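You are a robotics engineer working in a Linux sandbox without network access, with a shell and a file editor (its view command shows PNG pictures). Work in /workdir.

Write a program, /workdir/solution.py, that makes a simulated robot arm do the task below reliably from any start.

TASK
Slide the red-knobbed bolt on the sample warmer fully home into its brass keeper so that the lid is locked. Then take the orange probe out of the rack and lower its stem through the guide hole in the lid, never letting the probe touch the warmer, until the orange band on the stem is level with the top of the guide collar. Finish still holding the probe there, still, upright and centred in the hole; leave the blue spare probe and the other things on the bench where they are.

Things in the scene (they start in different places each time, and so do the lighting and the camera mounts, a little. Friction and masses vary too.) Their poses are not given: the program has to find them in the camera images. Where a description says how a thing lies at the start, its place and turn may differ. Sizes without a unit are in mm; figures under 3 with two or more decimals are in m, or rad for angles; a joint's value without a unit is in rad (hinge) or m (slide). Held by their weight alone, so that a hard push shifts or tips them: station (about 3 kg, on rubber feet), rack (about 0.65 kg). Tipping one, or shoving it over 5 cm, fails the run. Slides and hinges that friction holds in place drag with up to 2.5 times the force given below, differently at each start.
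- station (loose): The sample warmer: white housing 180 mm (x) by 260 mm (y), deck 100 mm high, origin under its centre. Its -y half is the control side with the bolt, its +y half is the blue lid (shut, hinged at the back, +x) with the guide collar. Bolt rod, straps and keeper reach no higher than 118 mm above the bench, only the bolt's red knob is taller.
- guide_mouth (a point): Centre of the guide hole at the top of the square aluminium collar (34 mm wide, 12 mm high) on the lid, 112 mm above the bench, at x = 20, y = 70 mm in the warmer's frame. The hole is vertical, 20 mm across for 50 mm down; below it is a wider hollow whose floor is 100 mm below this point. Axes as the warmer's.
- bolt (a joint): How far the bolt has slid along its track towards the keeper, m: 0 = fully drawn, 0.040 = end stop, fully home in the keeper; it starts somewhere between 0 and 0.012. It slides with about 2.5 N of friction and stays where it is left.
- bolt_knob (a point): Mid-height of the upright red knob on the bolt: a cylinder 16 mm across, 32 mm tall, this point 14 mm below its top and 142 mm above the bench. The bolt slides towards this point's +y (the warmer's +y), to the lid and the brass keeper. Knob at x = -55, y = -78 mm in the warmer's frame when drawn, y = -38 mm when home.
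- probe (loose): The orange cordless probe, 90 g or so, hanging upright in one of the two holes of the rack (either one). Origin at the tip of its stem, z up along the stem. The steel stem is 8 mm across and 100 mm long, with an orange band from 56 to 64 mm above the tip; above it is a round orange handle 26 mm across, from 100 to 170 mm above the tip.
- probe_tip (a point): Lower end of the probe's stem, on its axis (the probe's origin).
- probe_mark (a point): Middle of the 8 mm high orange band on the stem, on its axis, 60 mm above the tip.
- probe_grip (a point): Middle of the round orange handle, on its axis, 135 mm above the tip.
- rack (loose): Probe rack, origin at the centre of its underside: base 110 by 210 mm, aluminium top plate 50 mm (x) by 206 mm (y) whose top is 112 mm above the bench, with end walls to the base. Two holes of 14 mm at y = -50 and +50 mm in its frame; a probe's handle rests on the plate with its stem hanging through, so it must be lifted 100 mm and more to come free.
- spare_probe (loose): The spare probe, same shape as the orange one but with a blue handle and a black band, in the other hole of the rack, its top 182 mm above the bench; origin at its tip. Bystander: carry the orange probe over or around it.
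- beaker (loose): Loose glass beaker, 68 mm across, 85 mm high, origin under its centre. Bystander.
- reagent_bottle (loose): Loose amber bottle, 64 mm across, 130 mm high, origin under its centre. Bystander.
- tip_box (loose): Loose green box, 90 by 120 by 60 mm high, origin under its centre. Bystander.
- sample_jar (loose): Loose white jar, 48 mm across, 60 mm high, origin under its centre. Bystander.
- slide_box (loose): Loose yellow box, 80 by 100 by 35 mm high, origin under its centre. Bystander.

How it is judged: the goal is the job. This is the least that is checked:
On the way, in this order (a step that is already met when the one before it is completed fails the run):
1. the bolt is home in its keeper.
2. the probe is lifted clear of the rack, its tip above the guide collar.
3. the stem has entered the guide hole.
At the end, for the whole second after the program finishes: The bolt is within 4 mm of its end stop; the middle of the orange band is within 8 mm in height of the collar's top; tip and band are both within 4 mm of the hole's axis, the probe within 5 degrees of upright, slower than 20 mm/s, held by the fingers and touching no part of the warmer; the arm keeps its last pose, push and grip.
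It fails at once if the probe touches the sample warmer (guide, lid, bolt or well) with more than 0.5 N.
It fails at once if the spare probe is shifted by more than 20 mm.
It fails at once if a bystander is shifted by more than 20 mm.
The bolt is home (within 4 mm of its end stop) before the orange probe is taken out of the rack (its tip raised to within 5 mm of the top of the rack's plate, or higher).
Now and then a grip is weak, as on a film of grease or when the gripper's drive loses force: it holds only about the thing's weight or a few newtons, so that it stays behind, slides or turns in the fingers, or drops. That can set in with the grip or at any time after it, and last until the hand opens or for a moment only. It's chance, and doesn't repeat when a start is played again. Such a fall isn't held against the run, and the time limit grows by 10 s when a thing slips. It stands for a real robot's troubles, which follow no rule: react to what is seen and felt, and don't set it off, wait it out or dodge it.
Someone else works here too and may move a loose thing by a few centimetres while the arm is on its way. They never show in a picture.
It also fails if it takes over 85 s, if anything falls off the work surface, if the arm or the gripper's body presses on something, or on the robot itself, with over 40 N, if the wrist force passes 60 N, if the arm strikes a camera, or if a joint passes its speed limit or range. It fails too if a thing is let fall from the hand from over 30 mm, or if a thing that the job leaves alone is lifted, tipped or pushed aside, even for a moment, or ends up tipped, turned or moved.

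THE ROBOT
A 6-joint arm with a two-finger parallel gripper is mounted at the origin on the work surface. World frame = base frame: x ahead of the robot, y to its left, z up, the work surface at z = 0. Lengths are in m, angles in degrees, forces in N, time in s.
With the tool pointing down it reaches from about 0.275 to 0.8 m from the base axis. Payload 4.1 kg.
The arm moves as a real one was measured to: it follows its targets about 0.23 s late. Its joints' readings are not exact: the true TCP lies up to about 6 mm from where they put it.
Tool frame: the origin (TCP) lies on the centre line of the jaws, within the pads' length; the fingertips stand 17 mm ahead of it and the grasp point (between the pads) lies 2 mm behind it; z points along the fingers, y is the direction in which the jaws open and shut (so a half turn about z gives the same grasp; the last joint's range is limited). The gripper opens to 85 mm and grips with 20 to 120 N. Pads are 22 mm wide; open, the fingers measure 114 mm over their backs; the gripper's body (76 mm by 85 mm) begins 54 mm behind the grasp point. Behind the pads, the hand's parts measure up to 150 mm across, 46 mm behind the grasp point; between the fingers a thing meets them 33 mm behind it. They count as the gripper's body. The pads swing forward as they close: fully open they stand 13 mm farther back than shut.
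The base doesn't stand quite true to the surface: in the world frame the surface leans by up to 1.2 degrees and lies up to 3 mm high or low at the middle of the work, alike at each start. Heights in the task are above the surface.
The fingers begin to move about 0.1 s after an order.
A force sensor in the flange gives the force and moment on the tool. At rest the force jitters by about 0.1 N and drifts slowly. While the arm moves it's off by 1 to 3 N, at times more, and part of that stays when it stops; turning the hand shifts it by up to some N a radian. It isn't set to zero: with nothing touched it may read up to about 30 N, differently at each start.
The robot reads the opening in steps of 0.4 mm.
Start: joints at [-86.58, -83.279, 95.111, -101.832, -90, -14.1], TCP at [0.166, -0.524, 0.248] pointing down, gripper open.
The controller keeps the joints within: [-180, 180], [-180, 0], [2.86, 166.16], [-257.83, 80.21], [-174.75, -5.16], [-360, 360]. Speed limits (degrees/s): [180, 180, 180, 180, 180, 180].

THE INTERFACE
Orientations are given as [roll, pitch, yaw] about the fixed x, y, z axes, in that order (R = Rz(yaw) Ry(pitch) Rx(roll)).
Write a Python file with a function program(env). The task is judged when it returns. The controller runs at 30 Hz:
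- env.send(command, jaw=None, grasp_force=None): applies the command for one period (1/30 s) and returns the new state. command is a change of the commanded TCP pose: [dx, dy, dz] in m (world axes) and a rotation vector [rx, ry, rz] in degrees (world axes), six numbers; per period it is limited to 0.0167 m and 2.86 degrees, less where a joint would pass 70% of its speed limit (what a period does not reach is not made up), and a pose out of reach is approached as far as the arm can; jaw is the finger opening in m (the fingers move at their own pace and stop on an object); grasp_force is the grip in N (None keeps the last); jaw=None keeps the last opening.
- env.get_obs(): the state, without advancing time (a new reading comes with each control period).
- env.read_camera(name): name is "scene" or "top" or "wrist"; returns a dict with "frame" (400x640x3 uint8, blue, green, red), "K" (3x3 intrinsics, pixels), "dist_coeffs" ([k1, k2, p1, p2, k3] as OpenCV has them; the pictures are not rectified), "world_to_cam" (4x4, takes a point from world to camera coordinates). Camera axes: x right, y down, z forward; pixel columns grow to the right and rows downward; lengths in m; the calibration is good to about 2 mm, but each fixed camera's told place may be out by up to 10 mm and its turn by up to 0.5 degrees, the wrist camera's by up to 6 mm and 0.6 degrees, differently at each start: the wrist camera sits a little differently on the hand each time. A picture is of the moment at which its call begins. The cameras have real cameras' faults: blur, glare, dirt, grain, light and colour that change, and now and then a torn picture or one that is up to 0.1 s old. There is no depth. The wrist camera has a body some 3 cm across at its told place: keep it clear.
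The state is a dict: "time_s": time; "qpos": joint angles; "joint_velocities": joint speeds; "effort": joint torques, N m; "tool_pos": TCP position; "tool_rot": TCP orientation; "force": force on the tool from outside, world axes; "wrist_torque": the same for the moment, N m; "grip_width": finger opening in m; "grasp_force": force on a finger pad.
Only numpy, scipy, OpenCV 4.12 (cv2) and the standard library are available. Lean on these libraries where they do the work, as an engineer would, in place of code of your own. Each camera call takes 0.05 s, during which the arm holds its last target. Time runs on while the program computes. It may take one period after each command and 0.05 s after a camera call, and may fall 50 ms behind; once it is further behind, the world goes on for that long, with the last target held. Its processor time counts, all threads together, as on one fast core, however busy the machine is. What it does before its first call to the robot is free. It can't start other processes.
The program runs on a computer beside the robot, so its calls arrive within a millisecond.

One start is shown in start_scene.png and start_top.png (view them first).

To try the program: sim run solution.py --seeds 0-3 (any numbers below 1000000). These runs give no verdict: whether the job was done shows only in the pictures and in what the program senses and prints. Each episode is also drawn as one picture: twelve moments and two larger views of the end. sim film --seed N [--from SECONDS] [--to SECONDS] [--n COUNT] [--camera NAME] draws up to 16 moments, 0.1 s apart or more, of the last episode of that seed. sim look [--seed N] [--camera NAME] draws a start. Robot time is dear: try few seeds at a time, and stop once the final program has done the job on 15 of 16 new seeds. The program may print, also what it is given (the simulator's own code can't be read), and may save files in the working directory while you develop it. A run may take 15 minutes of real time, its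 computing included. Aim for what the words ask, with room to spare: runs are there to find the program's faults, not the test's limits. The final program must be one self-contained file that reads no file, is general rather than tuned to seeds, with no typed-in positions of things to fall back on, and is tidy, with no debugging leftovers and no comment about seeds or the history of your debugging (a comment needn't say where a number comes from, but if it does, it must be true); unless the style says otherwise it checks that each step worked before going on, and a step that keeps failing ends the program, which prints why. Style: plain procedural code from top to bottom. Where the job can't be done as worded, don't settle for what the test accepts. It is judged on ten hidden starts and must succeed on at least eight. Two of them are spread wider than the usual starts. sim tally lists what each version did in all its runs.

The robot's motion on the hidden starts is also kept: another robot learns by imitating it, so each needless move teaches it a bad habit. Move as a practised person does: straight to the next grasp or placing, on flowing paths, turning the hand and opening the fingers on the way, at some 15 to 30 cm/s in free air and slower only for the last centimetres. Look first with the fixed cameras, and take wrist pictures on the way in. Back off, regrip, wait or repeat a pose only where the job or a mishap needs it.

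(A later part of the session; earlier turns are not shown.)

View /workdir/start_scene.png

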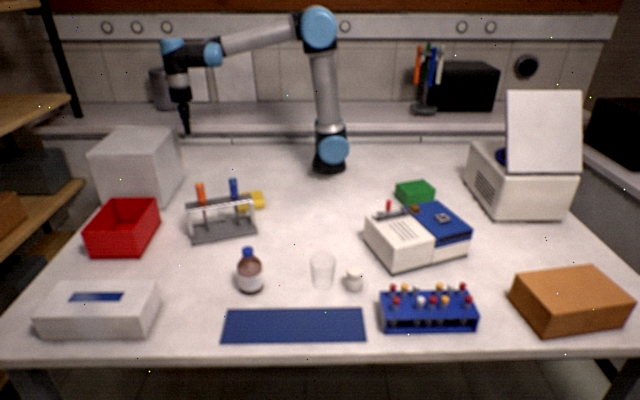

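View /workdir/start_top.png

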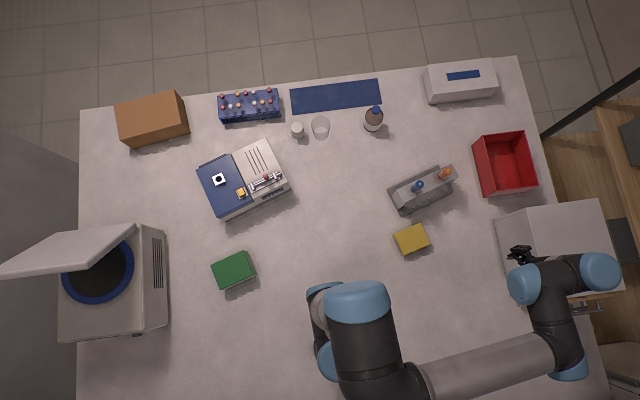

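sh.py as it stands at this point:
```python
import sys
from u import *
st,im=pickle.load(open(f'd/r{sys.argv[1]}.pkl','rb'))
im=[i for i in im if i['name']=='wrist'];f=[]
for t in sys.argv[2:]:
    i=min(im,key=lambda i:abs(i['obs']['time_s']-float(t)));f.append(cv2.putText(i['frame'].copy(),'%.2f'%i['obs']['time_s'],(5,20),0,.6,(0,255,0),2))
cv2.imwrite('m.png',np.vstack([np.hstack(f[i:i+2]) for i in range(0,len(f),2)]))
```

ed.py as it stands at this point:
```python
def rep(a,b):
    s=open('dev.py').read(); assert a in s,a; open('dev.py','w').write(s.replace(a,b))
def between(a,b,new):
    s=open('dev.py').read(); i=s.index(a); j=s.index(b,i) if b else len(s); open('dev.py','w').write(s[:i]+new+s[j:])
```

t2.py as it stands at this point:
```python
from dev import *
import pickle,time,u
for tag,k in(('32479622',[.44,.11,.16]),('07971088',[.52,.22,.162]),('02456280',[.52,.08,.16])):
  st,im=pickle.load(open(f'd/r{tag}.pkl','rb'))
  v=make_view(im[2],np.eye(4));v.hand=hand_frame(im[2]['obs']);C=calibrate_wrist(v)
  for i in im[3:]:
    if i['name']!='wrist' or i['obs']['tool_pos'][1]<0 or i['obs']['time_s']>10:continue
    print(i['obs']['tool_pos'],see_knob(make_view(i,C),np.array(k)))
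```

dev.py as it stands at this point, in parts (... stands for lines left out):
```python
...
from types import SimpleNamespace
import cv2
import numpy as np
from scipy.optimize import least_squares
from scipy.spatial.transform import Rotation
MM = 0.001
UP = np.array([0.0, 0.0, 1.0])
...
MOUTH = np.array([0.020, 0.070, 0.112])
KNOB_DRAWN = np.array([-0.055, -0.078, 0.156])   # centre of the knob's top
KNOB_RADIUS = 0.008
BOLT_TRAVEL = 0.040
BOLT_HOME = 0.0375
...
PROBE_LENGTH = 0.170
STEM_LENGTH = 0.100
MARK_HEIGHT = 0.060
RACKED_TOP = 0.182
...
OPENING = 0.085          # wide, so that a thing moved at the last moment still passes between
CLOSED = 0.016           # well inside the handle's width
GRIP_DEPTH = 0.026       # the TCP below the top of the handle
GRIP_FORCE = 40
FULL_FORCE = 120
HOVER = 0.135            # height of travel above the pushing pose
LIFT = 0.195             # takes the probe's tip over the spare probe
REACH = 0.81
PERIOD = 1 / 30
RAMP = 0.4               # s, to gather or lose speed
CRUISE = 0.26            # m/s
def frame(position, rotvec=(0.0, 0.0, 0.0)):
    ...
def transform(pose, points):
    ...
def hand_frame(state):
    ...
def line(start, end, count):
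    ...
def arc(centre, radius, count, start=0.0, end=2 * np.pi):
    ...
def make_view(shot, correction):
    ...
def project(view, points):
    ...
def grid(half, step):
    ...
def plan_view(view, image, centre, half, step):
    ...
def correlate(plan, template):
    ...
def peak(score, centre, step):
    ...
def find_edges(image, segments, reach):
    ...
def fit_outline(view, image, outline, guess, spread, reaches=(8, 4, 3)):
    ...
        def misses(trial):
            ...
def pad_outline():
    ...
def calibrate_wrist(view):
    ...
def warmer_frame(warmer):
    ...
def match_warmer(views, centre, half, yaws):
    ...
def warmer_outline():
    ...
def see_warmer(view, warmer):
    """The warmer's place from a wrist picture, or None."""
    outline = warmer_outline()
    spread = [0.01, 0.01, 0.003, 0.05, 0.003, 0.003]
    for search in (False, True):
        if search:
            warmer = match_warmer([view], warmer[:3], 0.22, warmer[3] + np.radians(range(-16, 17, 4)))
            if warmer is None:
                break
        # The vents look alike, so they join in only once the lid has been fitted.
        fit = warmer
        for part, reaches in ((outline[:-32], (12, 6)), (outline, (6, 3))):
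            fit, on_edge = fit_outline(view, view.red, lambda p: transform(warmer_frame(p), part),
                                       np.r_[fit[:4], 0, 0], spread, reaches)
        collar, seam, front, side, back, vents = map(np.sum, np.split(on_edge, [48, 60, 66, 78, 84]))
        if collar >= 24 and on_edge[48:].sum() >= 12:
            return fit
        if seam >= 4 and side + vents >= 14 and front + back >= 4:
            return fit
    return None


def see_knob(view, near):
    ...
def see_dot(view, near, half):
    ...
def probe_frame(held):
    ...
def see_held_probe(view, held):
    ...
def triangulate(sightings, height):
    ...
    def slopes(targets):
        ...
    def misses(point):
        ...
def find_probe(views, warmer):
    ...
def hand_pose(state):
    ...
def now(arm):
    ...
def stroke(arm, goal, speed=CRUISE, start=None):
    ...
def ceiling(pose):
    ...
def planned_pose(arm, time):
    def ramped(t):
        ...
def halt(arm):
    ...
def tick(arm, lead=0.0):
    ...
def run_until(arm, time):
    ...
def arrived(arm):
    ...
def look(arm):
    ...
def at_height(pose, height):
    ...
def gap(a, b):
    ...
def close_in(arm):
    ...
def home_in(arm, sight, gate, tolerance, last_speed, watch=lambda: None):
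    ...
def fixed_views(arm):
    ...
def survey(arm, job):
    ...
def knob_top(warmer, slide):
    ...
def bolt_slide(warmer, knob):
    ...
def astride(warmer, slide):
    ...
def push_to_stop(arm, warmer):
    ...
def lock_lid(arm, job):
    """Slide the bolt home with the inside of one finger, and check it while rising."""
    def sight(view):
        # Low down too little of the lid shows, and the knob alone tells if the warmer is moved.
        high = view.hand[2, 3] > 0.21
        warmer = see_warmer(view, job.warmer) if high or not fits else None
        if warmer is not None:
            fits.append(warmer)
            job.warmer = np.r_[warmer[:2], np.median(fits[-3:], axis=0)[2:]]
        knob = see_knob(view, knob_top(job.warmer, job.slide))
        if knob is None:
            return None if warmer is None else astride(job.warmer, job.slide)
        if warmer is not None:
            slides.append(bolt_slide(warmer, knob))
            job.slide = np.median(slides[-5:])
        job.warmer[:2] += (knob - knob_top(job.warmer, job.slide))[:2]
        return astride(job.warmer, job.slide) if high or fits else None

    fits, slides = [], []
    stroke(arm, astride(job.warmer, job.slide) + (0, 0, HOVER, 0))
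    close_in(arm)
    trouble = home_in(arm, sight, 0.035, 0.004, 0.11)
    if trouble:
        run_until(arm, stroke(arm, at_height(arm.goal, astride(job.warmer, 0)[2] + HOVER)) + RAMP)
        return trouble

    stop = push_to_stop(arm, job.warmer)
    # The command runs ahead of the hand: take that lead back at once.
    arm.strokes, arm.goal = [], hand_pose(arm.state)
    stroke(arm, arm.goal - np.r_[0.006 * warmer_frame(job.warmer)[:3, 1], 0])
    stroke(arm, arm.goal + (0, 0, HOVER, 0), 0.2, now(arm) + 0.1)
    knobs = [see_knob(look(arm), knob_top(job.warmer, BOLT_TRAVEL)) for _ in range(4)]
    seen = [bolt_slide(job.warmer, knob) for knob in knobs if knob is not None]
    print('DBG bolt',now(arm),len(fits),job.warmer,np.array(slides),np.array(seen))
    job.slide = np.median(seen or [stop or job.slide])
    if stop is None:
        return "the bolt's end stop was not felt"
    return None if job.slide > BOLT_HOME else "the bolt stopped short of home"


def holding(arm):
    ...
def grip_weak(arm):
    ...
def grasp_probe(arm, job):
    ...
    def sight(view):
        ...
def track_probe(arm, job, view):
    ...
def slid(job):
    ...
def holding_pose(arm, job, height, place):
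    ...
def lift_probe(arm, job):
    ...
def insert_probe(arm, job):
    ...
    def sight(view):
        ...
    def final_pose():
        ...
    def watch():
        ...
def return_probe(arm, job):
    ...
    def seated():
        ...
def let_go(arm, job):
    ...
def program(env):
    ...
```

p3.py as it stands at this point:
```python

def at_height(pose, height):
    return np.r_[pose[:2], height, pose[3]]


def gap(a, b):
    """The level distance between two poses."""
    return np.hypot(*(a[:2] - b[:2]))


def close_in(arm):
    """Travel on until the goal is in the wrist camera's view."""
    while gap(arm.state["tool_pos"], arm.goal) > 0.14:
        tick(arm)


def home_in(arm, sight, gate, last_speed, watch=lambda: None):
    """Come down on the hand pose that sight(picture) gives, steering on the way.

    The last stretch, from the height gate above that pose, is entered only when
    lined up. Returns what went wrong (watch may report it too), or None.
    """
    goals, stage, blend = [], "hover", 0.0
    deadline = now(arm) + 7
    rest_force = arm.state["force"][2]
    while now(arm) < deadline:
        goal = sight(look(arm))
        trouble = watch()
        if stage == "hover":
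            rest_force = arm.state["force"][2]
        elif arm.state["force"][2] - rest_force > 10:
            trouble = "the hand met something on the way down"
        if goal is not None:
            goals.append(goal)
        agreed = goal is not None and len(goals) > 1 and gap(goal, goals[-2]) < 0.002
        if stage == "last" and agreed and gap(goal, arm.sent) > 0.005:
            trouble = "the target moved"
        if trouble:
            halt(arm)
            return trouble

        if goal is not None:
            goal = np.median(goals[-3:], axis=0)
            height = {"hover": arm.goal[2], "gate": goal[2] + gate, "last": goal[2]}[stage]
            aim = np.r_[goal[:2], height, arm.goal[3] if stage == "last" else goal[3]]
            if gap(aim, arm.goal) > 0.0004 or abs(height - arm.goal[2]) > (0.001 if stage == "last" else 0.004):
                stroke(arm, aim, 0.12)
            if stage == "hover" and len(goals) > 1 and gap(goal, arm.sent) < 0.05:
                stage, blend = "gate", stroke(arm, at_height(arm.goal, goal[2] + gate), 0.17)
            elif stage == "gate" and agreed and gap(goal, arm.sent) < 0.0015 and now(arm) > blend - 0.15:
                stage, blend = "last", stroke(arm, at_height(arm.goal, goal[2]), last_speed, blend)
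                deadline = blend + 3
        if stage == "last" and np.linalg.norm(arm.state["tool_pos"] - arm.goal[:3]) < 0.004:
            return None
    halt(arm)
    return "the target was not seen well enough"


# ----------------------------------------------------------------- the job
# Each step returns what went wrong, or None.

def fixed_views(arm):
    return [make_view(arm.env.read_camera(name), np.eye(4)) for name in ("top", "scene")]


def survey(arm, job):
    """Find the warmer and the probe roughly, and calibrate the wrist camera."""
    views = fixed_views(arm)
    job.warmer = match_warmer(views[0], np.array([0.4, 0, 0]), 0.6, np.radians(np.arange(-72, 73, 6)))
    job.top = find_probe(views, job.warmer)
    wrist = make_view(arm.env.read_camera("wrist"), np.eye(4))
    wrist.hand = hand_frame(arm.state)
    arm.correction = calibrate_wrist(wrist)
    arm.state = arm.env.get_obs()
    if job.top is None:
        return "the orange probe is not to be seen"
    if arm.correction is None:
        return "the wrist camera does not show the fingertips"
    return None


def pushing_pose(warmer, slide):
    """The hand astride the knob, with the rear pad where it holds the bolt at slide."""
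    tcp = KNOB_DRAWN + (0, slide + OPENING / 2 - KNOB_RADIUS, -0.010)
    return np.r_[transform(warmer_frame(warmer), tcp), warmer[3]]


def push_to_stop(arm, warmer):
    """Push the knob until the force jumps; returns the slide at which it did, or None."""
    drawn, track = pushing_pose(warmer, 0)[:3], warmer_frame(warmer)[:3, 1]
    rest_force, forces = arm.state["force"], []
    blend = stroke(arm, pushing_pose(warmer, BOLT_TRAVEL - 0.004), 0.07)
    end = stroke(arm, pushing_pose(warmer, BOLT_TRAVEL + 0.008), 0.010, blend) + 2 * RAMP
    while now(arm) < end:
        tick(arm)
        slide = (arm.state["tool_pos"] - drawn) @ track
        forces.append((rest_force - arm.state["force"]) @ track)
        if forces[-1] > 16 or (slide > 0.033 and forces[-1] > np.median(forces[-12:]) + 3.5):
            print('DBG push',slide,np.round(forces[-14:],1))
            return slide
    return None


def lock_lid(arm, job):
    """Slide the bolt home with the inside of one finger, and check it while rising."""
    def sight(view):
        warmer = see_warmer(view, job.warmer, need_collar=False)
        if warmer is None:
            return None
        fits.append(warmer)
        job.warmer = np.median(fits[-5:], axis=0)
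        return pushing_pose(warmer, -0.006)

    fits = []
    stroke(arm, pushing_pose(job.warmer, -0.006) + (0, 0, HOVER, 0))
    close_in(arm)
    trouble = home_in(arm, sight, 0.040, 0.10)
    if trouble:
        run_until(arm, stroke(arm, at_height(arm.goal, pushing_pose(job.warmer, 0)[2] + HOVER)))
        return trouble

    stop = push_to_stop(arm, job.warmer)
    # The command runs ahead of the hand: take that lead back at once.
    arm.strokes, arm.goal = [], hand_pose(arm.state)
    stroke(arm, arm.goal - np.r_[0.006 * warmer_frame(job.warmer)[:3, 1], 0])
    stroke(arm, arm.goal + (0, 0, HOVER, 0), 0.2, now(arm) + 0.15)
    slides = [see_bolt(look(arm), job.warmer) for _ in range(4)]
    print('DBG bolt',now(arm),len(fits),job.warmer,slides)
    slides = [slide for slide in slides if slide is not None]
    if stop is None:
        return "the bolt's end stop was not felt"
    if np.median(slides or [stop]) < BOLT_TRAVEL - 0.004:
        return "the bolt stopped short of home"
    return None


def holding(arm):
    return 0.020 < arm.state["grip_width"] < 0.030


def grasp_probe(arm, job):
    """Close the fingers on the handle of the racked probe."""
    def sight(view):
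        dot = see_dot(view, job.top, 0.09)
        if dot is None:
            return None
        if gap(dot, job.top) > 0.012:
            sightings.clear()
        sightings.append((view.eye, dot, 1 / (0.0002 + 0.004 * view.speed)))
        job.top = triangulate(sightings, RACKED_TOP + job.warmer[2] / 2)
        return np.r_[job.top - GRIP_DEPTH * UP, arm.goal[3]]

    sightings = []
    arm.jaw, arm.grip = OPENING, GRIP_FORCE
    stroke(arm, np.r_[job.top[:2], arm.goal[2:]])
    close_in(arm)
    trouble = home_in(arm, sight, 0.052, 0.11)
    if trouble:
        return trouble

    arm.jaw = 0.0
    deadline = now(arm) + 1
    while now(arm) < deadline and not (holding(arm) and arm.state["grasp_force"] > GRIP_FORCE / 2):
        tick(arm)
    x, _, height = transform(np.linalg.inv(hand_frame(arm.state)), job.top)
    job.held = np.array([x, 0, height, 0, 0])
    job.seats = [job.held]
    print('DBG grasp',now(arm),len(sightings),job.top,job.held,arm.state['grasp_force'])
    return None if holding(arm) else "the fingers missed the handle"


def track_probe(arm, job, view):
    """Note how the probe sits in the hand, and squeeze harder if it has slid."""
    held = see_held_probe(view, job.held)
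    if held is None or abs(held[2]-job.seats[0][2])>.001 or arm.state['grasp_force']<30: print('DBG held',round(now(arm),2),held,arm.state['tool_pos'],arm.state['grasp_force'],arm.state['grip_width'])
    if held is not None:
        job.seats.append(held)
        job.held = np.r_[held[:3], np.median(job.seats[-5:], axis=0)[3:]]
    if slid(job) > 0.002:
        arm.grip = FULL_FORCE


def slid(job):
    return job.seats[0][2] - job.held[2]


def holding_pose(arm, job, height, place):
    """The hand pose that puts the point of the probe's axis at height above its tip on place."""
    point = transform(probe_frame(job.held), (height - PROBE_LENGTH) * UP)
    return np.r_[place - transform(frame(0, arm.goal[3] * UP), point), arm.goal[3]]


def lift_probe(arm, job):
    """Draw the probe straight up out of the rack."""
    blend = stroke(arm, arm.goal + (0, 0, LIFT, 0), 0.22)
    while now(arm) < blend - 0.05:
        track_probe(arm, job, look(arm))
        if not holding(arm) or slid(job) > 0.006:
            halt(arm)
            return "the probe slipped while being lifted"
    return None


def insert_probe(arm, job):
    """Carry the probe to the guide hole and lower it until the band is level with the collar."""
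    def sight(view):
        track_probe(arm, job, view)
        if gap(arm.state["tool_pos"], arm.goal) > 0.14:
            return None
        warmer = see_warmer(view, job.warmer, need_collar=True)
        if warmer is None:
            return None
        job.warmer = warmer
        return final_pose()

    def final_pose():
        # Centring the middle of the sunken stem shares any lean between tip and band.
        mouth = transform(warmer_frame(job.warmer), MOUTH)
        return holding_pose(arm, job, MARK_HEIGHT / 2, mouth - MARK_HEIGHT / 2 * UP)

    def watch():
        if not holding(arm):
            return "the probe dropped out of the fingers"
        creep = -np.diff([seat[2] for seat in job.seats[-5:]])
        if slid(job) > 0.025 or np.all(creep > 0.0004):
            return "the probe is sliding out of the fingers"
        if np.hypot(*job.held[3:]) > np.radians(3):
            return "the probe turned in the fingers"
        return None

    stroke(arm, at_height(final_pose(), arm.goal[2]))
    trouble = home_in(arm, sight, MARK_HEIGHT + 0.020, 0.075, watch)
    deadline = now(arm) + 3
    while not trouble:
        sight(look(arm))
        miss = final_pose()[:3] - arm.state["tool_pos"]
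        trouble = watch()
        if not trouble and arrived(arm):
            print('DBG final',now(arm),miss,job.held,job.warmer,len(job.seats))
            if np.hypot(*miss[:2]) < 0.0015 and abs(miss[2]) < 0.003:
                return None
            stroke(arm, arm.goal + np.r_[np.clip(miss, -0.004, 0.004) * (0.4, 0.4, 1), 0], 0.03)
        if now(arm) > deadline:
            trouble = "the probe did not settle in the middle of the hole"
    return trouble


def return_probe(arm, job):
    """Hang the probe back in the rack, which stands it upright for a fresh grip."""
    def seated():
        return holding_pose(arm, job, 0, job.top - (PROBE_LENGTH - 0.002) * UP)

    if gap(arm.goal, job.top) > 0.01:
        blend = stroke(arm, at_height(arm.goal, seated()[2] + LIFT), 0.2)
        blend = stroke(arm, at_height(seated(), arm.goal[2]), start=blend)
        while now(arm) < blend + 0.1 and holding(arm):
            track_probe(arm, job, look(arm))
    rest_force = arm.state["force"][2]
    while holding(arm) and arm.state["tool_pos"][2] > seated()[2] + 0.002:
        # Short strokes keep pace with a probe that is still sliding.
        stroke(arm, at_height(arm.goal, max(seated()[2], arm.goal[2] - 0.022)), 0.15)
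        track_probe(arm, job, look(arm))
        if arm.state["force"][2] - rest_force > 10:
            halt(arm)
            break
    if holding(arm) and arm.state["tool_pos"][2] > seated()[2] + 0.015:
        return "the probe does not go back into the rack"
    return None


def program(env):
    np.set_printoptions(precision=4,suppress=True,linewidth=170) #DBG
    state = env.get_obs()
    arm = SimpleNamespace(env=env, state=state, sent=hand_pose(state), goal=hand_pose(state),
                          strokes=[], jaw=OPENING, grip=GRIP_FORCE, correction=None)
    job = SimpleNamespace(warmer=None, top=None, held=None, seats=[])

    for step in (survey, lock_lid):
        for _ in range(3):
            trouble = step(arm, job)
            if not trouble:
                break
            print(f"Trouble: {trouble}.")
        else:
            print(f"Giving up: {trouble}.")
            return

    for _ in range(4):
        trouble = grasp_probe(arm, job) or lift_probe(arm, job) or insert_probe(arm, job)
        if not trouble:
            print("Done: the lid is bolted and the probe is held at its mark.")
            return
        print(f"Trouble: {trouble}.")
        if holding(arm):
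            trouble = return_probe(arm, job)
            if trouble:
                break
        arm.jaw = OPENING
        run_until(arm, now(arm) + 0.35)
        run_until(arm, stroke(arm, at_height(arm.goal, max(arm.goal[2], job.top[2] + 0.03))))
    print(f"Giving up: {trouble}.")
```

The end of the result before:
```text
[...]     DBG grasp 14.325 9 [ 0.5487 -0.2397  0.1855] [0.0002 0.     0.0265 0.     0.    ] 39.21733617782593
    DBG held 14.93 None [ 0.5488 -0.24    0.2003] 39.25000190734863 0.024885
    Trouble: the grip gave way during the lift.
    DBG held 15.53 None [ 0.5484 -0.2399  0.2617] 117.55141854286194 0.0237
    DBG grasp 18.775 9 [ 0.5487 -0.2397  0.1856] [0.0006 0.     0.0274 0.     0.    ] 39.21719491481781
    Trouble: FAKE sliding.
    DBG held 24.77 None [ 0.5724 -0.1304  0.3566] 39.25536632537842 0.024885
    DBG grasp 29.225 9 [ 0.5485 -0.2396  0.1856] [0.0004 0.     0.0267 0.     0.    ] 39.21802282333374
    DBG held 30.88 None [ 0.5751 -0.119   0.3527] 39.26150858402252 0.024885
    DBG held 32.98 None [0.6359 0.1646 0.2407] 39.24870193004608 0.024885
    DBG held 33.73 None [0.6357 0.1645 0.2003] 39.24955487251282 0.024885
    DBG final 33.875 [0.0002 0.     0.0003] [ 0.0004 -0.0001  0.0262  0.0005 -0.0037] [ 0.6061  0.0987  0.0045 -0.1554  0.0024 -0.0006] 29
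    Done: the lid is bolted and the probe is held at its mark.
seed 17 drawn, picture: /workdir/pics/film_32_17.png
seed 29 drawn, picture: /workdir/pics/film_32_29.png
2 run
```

```bash
cd /workdir; cat dev.py rec.py > t.py; sim run t.py --seeds 17,29 | cut -c1-230; python3 sh.py 77349244 3.0 3.15 3.3 3.45 3.6 3.75
```

View /workdir/m.png

```text
seed 17: ran (17.15 s, 0.18 s of it while the program computed)
  peaks (forces smoothed over 0.04 s; joint_speed as a share of its limit): {'wrist_N': 12.22, 'joint_speed': 0.22}
  printed:
    DBG push 0.03969183729210218 [ 5.7  5.6  5.6  5.1  5.6  5.7  5.9  5.3  5.7  5.9  5.7  5.7  7.2 10.6]
    DBG bolt 6.9917 0 [ 0.5416  0.1583  0.     -0.1047  0.      0.    ] [] [0.0382 0.038  0.0382 0.0388]
    DBG grasp 10.8417 11 [ 0.3761 -0.2666  0.183 ] [-0.0003  0.      0.0251  0.      0.    ] 39.124104380607605
    DBG final 15.7917 [-0.0001  0.0006 -0.0004] [-0.0003 -0.0001  0.0244 -0.0049 -0.0063] [ 0.5436  0.1582  0.0046 -0.0954 -0.0025 -0.0073] 34
    Done: the lid is bolted and the probe is held at its mark.
    REC 77349244
seed 29: ran (16.43 s, 0.25 s of it while the program computed)
  peaks (forces smoothed over 0.04 s; joint_speed as a share of its limit): {'wrist_N': 12.17, 'joint_speed': 0.2}
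  printed:
    DBG push 0.04044680024562 [ 5.8  6.4  6.   5.7  6.3  6.4  6.2  6.7  6.4  6.7  6.4  6.3  6.9 10.4]
    DBG bolt 6.9917 5 [ 0.6045  0.0991  0.0034 -0.158   0.003   0.0005] [0.004  0.0046 0.0047 0.0049 0.0047] [0.0405 0.0404 0.0404 0.0406]
    DBG grasp 10.5083 11 [ 0.5489 -0.2398  0.1857] [0.0001 0.     0.0265 0.     0.    ] 39.21343982219696
    DBG held 11.11 None [ 0.549  -0.2403  0.2006] 39.241050481796265 0.024885
    DBG held 11.71 None [ 0.5537 -0.2213  0.3254] 39.24516677856445 0.024885
    DBG held 15.01 None [0.6359 0.1641 0.2006] 39.242427349090576 0.024885
    DBG final 15.0083 [-0.0001  0.0002  0.0002] [ 0.0001 -0.0001  0.0257  0.0023 -0.004 ] [ 0.6064  0.0985  0.0043 -0.1553  0.0011 -0.0048] 28
    Done: the lid is bolted and the probe is held at its mark.
    REC 45003333
seed 17 drawn, picture: /workdir/pics/film_34_17.png
seed 29 drawn, picture: /workdir/pics/film_34_29.png
2 run
```

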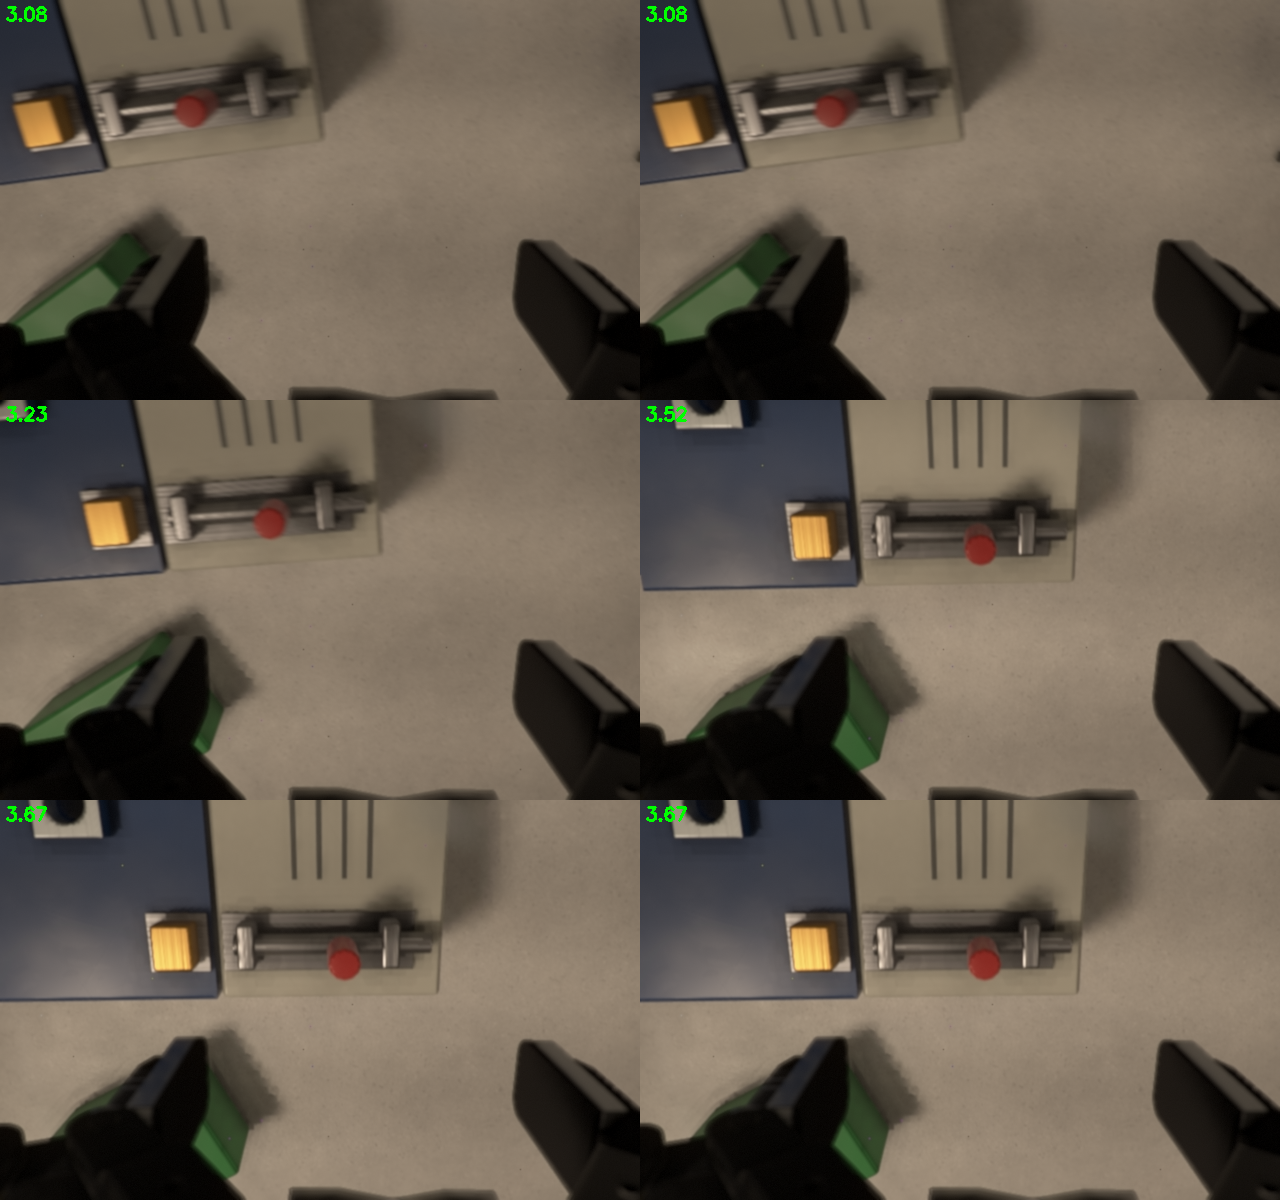

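```bash
cd /workdir; python3 - <<'E'
from ed import *
rep("(60, y","(45, y")
rep("side + vents >= 14 and front + back >= 4","side + vents >= 14 and (front + back >= 4 or collar >= 12)")
rep('''        high = view.hand[2, 3] > 0.21
        warmer = see_warmer(view, job.warmer) if high or not fits else None
''','''        warmer = see_warmer(view, job.warmer) if view.hand[2, 3] > 0.21 else None
''')
rep('''        return astride(job.warmer, job.slide) if high or fits else None
''','''        if fits:
            return astride(job.warmer, job.slide)
        stroke(arm, overlook(), 0.12)
        return None

    def overlook():
        # A little beyond the knob, so that the collar comes into the picture.
        return astride(job.warmer, job.slide) + warmer_frame(job.warmer) @ (0.012, 0, HOVER, 0)
''')
rep("stroke(arm, astride(job.warmer, job.slide) + (0, 0, HOVER, 0))","stroke(arm, overlook())")
rep('stage == "hover" and len(goals) > 1 and gap','stage == "hover" and gap')
E
cat > t2.py <<'E'
from dev import *
import pickle,glob,u,dev
for f in sorted(glob.glob('d/x*')):
  st,im=pickle.load(open(f.replace('d/x','d/r'),'rb'))
  v=make_view(im[2],np.eye(4));v.hand=hand_frame(im[2]['obs']);C=calibrate_wrist(v)
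  w0=match_warmer([make_view(i,np.eye(4)) for i in im[:2]],np.array([.4,0,0]),.6,np.radians(range(-72,73,6)))
  V=[make_view(i,C) for i in im[3:12] if i['obs']['tool_pos'][2]>.21]
  ref=[see_warmer(v,w0) for v in V];bad=n=0;rng=np.random.default_rng(0)
  for v,r in zip(V,ref):
    if r is None:continue
    for k in range(15):
      w=see_warmer(v,r+rng.uniform(-1,1,6)*[.035,.035,.004,.15,0,0]*rng.uniform(.3,1))
      if w is not None:
        n+=1
        if np.linalg.norm(knob_top(w,0)-knob_top(r,0))>.003:bad+=1;print('   ',w-r)
  print(f,''.join('.x'[r is not None] for r in ref),n,bad)
E
python3 t2.py; python3 sh.py 45003333 11.06 11.66 14.8 14.96
```

View /workdir/m.png

```text
    [-0.0164  0.0044  0.0002  0.0028  0.0004  0.0033]
    [ 0.0058 -0.0017 -0.      0.0023  0.0001  0.0034]
d/x02456280.pkl xxxxxxx 105 2
    [-0.0253  0.0044 -0.0008  0.0047 -0.0003 -0.001 ]
    [-0.0204  0.0037 -0.0007  0.0009 -0.0008 -0.0014]
    [-0.0196  0.0036 -0.0004 -0.0017  0.0001 -0.0009]
    [-0.0211  0.0039 -0.0003 -0.0026 -0.0005 -0.0011]
    [ 0.0047 -0.0009 -0.0002  0.0034 -0.0004 -0.0015]
    [-0.0168  0.003  -0.0002  0.0045 -0.001  -0.0017]
    [-0.017   0.0029  0.0007 -0.0144 -0.0006 -0.0019]
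    [ 0.0031 -0.0006 -0.0005  0.0092 -0.001  -0.0044]
d/x16990328.pkl .xxxxxxxx 120 8
    [ 0.0086 -0.0014  0.0003  0.005   0.0007  0.0056]
    [-0.0173  0.0025  0.0004  0.0027 -0.0007  0.007 ]
    [-0.0168  0.0025  0.0001  0.002  -0.0006  0.0026]
    [-0.0166  0.0025  0.0002  0.0025 -0.001   0.0025]
    [-0.0152  0.0023 -0.0005 -0.0015 -0.0011  0.0019]
d/x17614376.pkl xxxxxxxx 118 5
    [-0.0145 -0.0019 -0.0005  0.0121  0.0001 -0.0004]
    [ 0.0018  0.0001 -0.0004  0.0199 -0.0002  0.0003]
    [-0.0152 -0.0019 -0.0002  0.0042 -0.      0.0005]
    [-0.015  -0.0019 -0.0001  0.0035 -0.0002  0.0002]
    [ 0.0036  0.0004 -0.0005  0.0031 -0.0004 -0.0007]
d/x24942696.pkl ..xxxxxxx 105 5
    [-0.01   -0.0011 -0.0013  0.0317  0.0001 -0.002 ]
    [ 0.0053  0.0003 -0.0002  0.0078 -0.0007 -0.0002]
    [ 0.0058  0.0003 -0.0002  0.0098 -0.0007 -0.0002]
    [-0.0123 -0.001  -0.0004  0.0089 -0.0011 -0.0007]
d/x28669869.pkl .xxxxxxxx 120 4
    [-0.0097  0.0007 -0.0004  0.007   0.0002 -0.0001]
    [-0.0148  0.0008 -0.0001  0.011  -0.0001  0.0001]
    [-0.0015 -0.     -0.0033 -0.0028 -0.002  -0.0004]
    [-0.0133  0.001  -0.0001  0.0016 -0.0004 -0.002 ]
    [-0.0133  0.001  -0.0001  0.002  -0.0003 -0.0021]
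d/x29672479.pkl ..xxxxxxx 105 5
    [-0.0156 -0.0036  0.0001  0.0102 -0.0004  0.0011]
    [-0.0019 -0.0004  0.0011 -0.0237  0.0007  0.0019]
    [-0.0159 -0.0035  0.0005  0.0073  0.0001  0.0037]
    [-0.0151 -0.0033  0.0006  0.0043 -0.0001  0.0012]
    [-0.0147 -0.0031  0.0005  0.0039  0.0001  0.0014]
d/x30653220.pkl ..xxxxxxx 105 5
    [-0.0054  0.0131 -0.0247 -0.0303 -0.0022  0.0023]
    [ 0.0081 -0.0011  0.0002  0.1104 -0.001  -0.0004]
d/x33530006.pkl ...xxxxxx 90 2
    [-0.0047 -0.0016  0.0001  0.0045  0.0001  0.0017]
    [ 0.0036  0.0012  0.0002  0.0055 -0.      0.0015]
    [-0.0057 -0.003  -0.0072 -0.081  -0.0014  0.0023]
    [-0.0106 -0.0035  0.     -0.0026 -0.0007  0.0001]
    [-0.0052 -0.0024 -0.0073 -0.0833 -0.0017  0.0004]
    [-0.014  -0.0046  0.0002  0.0043  0.0003  0.    ]
d/x35649006.pkl .xxxxxxx 105 6
    [-0.0097  0.0013 -0.0014  0.0112 -0.0021 -0.0005]
    [-0.0101  0.0015 -0.0011  0.0034 -0.0013 -0.0005]
    [-0.0101  0.0014 -0.0006  0.0037 -0.0026 -0.0012]
    [-0.0098  0.0011 -0.0004  0.0031 -0.0049 -0.0014]
    [ 0.0052 -0.0013 -0.0006  0.0061 -0.0054 -0.0014]
    [-0.01    0.0015 -0.0005  0.002  -0.0016 -0.0019]
d/x45003333.pkl ..xxxxx 75 6
    [ 0.0143 -0.0045  0.0003 -0.0038 -0.0002 -0.0001]
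    [ 0.0144 -0.0046  0.0003 -0.0022 -0.0002 -0.0001]
    [ 0.0145 -0.0045  0.0001 -0.001  -0.0003 -0.0001]
    [ 0.0146 -0.0046  0.0003 -0.0007 -0.0002 -0.0001]
    [ 0.0146 -0.0046  0.0003  0.0001 -0.0002 -0.0001]
    [ 0.0144 -0.0045  0.0003 -0.0024 -0.0003 -0.0001]
    [ 0.0144 -0.0045  0.0004 -0.0029 -0.0002 -0.0001]
    [ 0.0144 -0.0045  0.0003 -0.0022 -0.0002 -0.0001]
    [ 0.0145 -0.0046  0.0004 -0.0018 -0.0003 -0.0001]
    [ 0.0145 -0.0046  0.0003 -0.0022 -0.0003 -0.0001]
    [ 0.0145 -0.0046  0.0003 -0.0006 -0.0002 -0.0001]
    [ 0.0144 -0.0045  0.0002 -0.0026 -0.0003 -0.0001]
    [-0.0143  0.0046 -0.0008  0.0135  0.0001 -0.002 ]
    [-0.0149  0.0047 -0.0002  0.009   0.     -0.0009]
    [ 0.0007 -0.0007  0.0035 -0.0467  0.0005  0.0011]
    [ 0.0007 -0.0007  0.0035 -0.0466  0.0006  0.0011]
    [ 0.0007 -0.0007  0.0034 -0.0458  0.0006  0.0012]
    [ 0.0007 -0.0007  0.0035 -0.0468  0.0006  0.0012]
    [ 0.0006 -0.0007  0.0035 -0.047   0.0006  0.0011]
    [ 0.0007 -0.0007  0.0035 -0.0468  0.0006  0.0011]
    [ 0.0007 -0.0006  0.0035 -0.0472  0.0007  0.0011]
    [ 0.0007 -0.0007  0.0034 -0.0462  0.0005  0.0012]
    [ 0.0007 -0.0007  0.0035 -0.047   0.0007  0.0011]
    [ 0.0006 -0.0006  0.0035 -0.0472  0.0007  0.0011]
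    [ 0.0007 -0.0007  0.0035 -0.0468  0.0006  0.0011]
    [ 0.0007 -0.0007  0.0035 -0.0464  0.0005  0.0012]
    [ 0.0006 -0.0006  0.0035 -0.0472  0.0008  0.0012]
    [ 0.0007 -0.0007  0.0035 -0.047   0.0006  0.0011]
    [ 0.0006 -0.0006  0.0034 -0.0475  0.0007  0.0013]
    [ 0.0108 -0.0036  0.0003 -0.0007 -0.0001  0.0005]
    [ 0.0108 -0.0036  0.0003 -0.0001 -0.      0.0004]
    [ 0.0108 -0.0036  0.0003 -0.0009 -0.      0.0005]
    [ 0.0108 -0.0036  0.0003 -0.0008 -0.      0.0005]
    [ 0.0108 -0.0036  0.0003 -0.0009 -0.0001  0.0005]
    [ 0.0108 -0.0036  0.0003 -0.0002  0.      0.0005]
    [ 0.0108 -0.0036  0.0003 -0.001   0.      0.0003]
    [ 0.0108 -0.0036  0.0003 -0.0005 -0.      0.0005]
    [-0.002  -0.0003 -0.0012 -0.0253 -0.0002  0.0005]
    [ 0.0108 -0.0036  0.0003 -0.0002 -0.      0.0006]
    [ 0.0108 -0.0036  0.0003 -0.0002 -0.0001  0.0005]
    [ 0.0108 -0.0036  0.0003 -0.0002 -0.0001  0.0004]
    [ 0.0108 -0.0036  0.0003 -0.0004 -0.      0.0004]
    [ 0.0108 -0.0036  0.0003 -0.0003 -0.      0.0006]
    [ 0.0108 -0.0036  0.0003 -0.001  -0.0001  0.0004]
    [ 0.0102 -0.0034  0.0002 -0.0004 -0.     -0.0002]
    [ 0.009  -0.0043  0.0007 -0.0136  0.0004  0.    ]
    [ 0.0101 -0.0034  0.0001 -0.0006  0.0002 -0.0001]
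    [ 0.0101 -0.0034  0.0001 -0.0006 -0.0001 -0.0002]
    [ 0.0101 -0.0034  0.0001 -0.0007  0.0001 -0.0003]
    [ 0.0101 -0.0034  0.0001 -0.0005  0.0002 -0.0001]
    [ 0.0101 -0.0034  0.0001 -0.0006 -0.     -0.0002]
    [ 0.0101 -0.0034  0.0001 -0.0003  0.     -0.0002]
    [ 0.0101 -0.0034  0.0001 -0.0005  0.0001 -0.0001]
    [-0.0095  0.0032 -0.0006 -0.0021  0.0008  0.0001]
    [ 0.0101 -0.0034  0.0001 -0.0001  0.     -0.0002]
    [ 0.0102 -0.0034  0.0001  0.0003 -0.     -0.0003]
    [ 0.0102 -0.0034  0.0001  0.0001 -0.0001 -0.0003]
    [ 0.0102 -0.0034  0.0001 -0.      0.     -0.0001]
    [ 0.0102 -0.0034  0.0001  0.     -0.0001 -0.0002]
    [-0.0098  0.0032 -0.0001  0.0073  0.0005  0.0003]
    [-0.0098  0.0033 -0.0002  0.0068  0.0007  0.0003]
    [ 0.0099 -0.0033  0.0001  0.0006 -0.0001  0.0002]
    [ 0.0057 -0.0027 -0.0049 -0.0543  0.0003  0.003 ]
    [ 0.0099 -0.0033  0.      0.0003 -0.0002  0.0003]
    [ 0.0099 -0.0033  0.      0.0002 -0.      0.0002]
    [ 0.0099 -0.0033  0.      0.0003 -0.0001  0.0002]
    [ 0.0099 -0.0033  0.0001  0.0005 -0.0001  0.0003]
    [ 0.0099 -0.0033  0.0001 -0.0001 -0.      0.0003]
    [ 0.0099 -0.0033  0.0001  0.0001 -0.0001  0.0002]
    [ 0.0099 -0.0033 -0.      0.0003 -0.0001  0.0002]
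    [ 0.0113 -0.0034  0.0011  0.0162 -0.0008  0.0003]
    [ 0.0099 -0.0033  0.      0.0002 -0.      0.0003]
    [ 0.0099 -0.0033  0.      0.0002 -0.0002  0.0001]
    [ 0.0099 -0.0034  0.0002 -0.0021  0.0001  0.0023]
    [ 0.01   -0.0034  0.0001 -0.0001  0.0002  0.0023]
    [ 0.0099 -0.0034  0.0001 -0.0018  0.0003  0.0022]
    [-0.0017 -0.0006 -0.0064  0.0073 -0.0011  0.0039]
    [ 0.0099 -0.0034  0.0002 -0.0022  0.0001  0.0022]
    [ 0.01   -0.0034  0.0002 -0.0008 -0.0001  0.0022]
    [ 0.0099 -0.0034  0.0002 -0.0023  0.0001  0.0022]
    [ 0.0099 -0.0034  0.0002 -0.0022  0.0001  0.0023]
    [ 0.0099 -0.0034  0.0002 -0.0021  0.0001  0.0023]
    [ 0.0099 -0.0033  0.0001 -0.0021  0.0003  0.0023]
    [ 0.0099 -0.0034  0.0001 -0.002   0.0002  0.0021]
    [ 0.0099 -0.0034  0.0001 -0.0014  0.0001  0.0021]
    [ 0.01   -0.0034  0.0002 -0.0009 -0.0001  0.0024]
    [ 0.0099 -0.0034  0.0002 -0.0017 -0.      0.0024]
    [ 0.0099 -0.0034  0.0002 -0.002   0.0004  0.0022]
d/x47017946.pkl .xxxxxxxx 120 88
    [-0.0157  0.0007  0.0002  0.0101  0.0008 -0.0002]
    [-0.0159  0.0008  0.0005  0.0095  0.0006  0.0002]
    [-0.0161  0.001   0.0002  0.0043  0.001  -0.0003]
    [ 0.     -0.0001 -0.0014  0.0367 -0.0007 -0.0006]
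d/x49273651.pkl ..xxxxxxx 105 4
    [-0.0075  0.001   0.0001  0.0051  0.001  -0.0003]
    [-0.0093  0.0012  0.0001  0.0017 -0.0004 -0.0023]
    [-0.0097  0.0013 -0.0002 -0.0006 -0.0004 -0.0025]
    [-0.0095  0.0013  0.     -0.002  -0.0005 -0.0029]
d/x72206737.pkl ..xxxxxx. 90 4
    [-0.0146  0.0013  0.      0.0033  0.0001 -0.0003]
d/x77349244.pkl ....xxx 45 1
```

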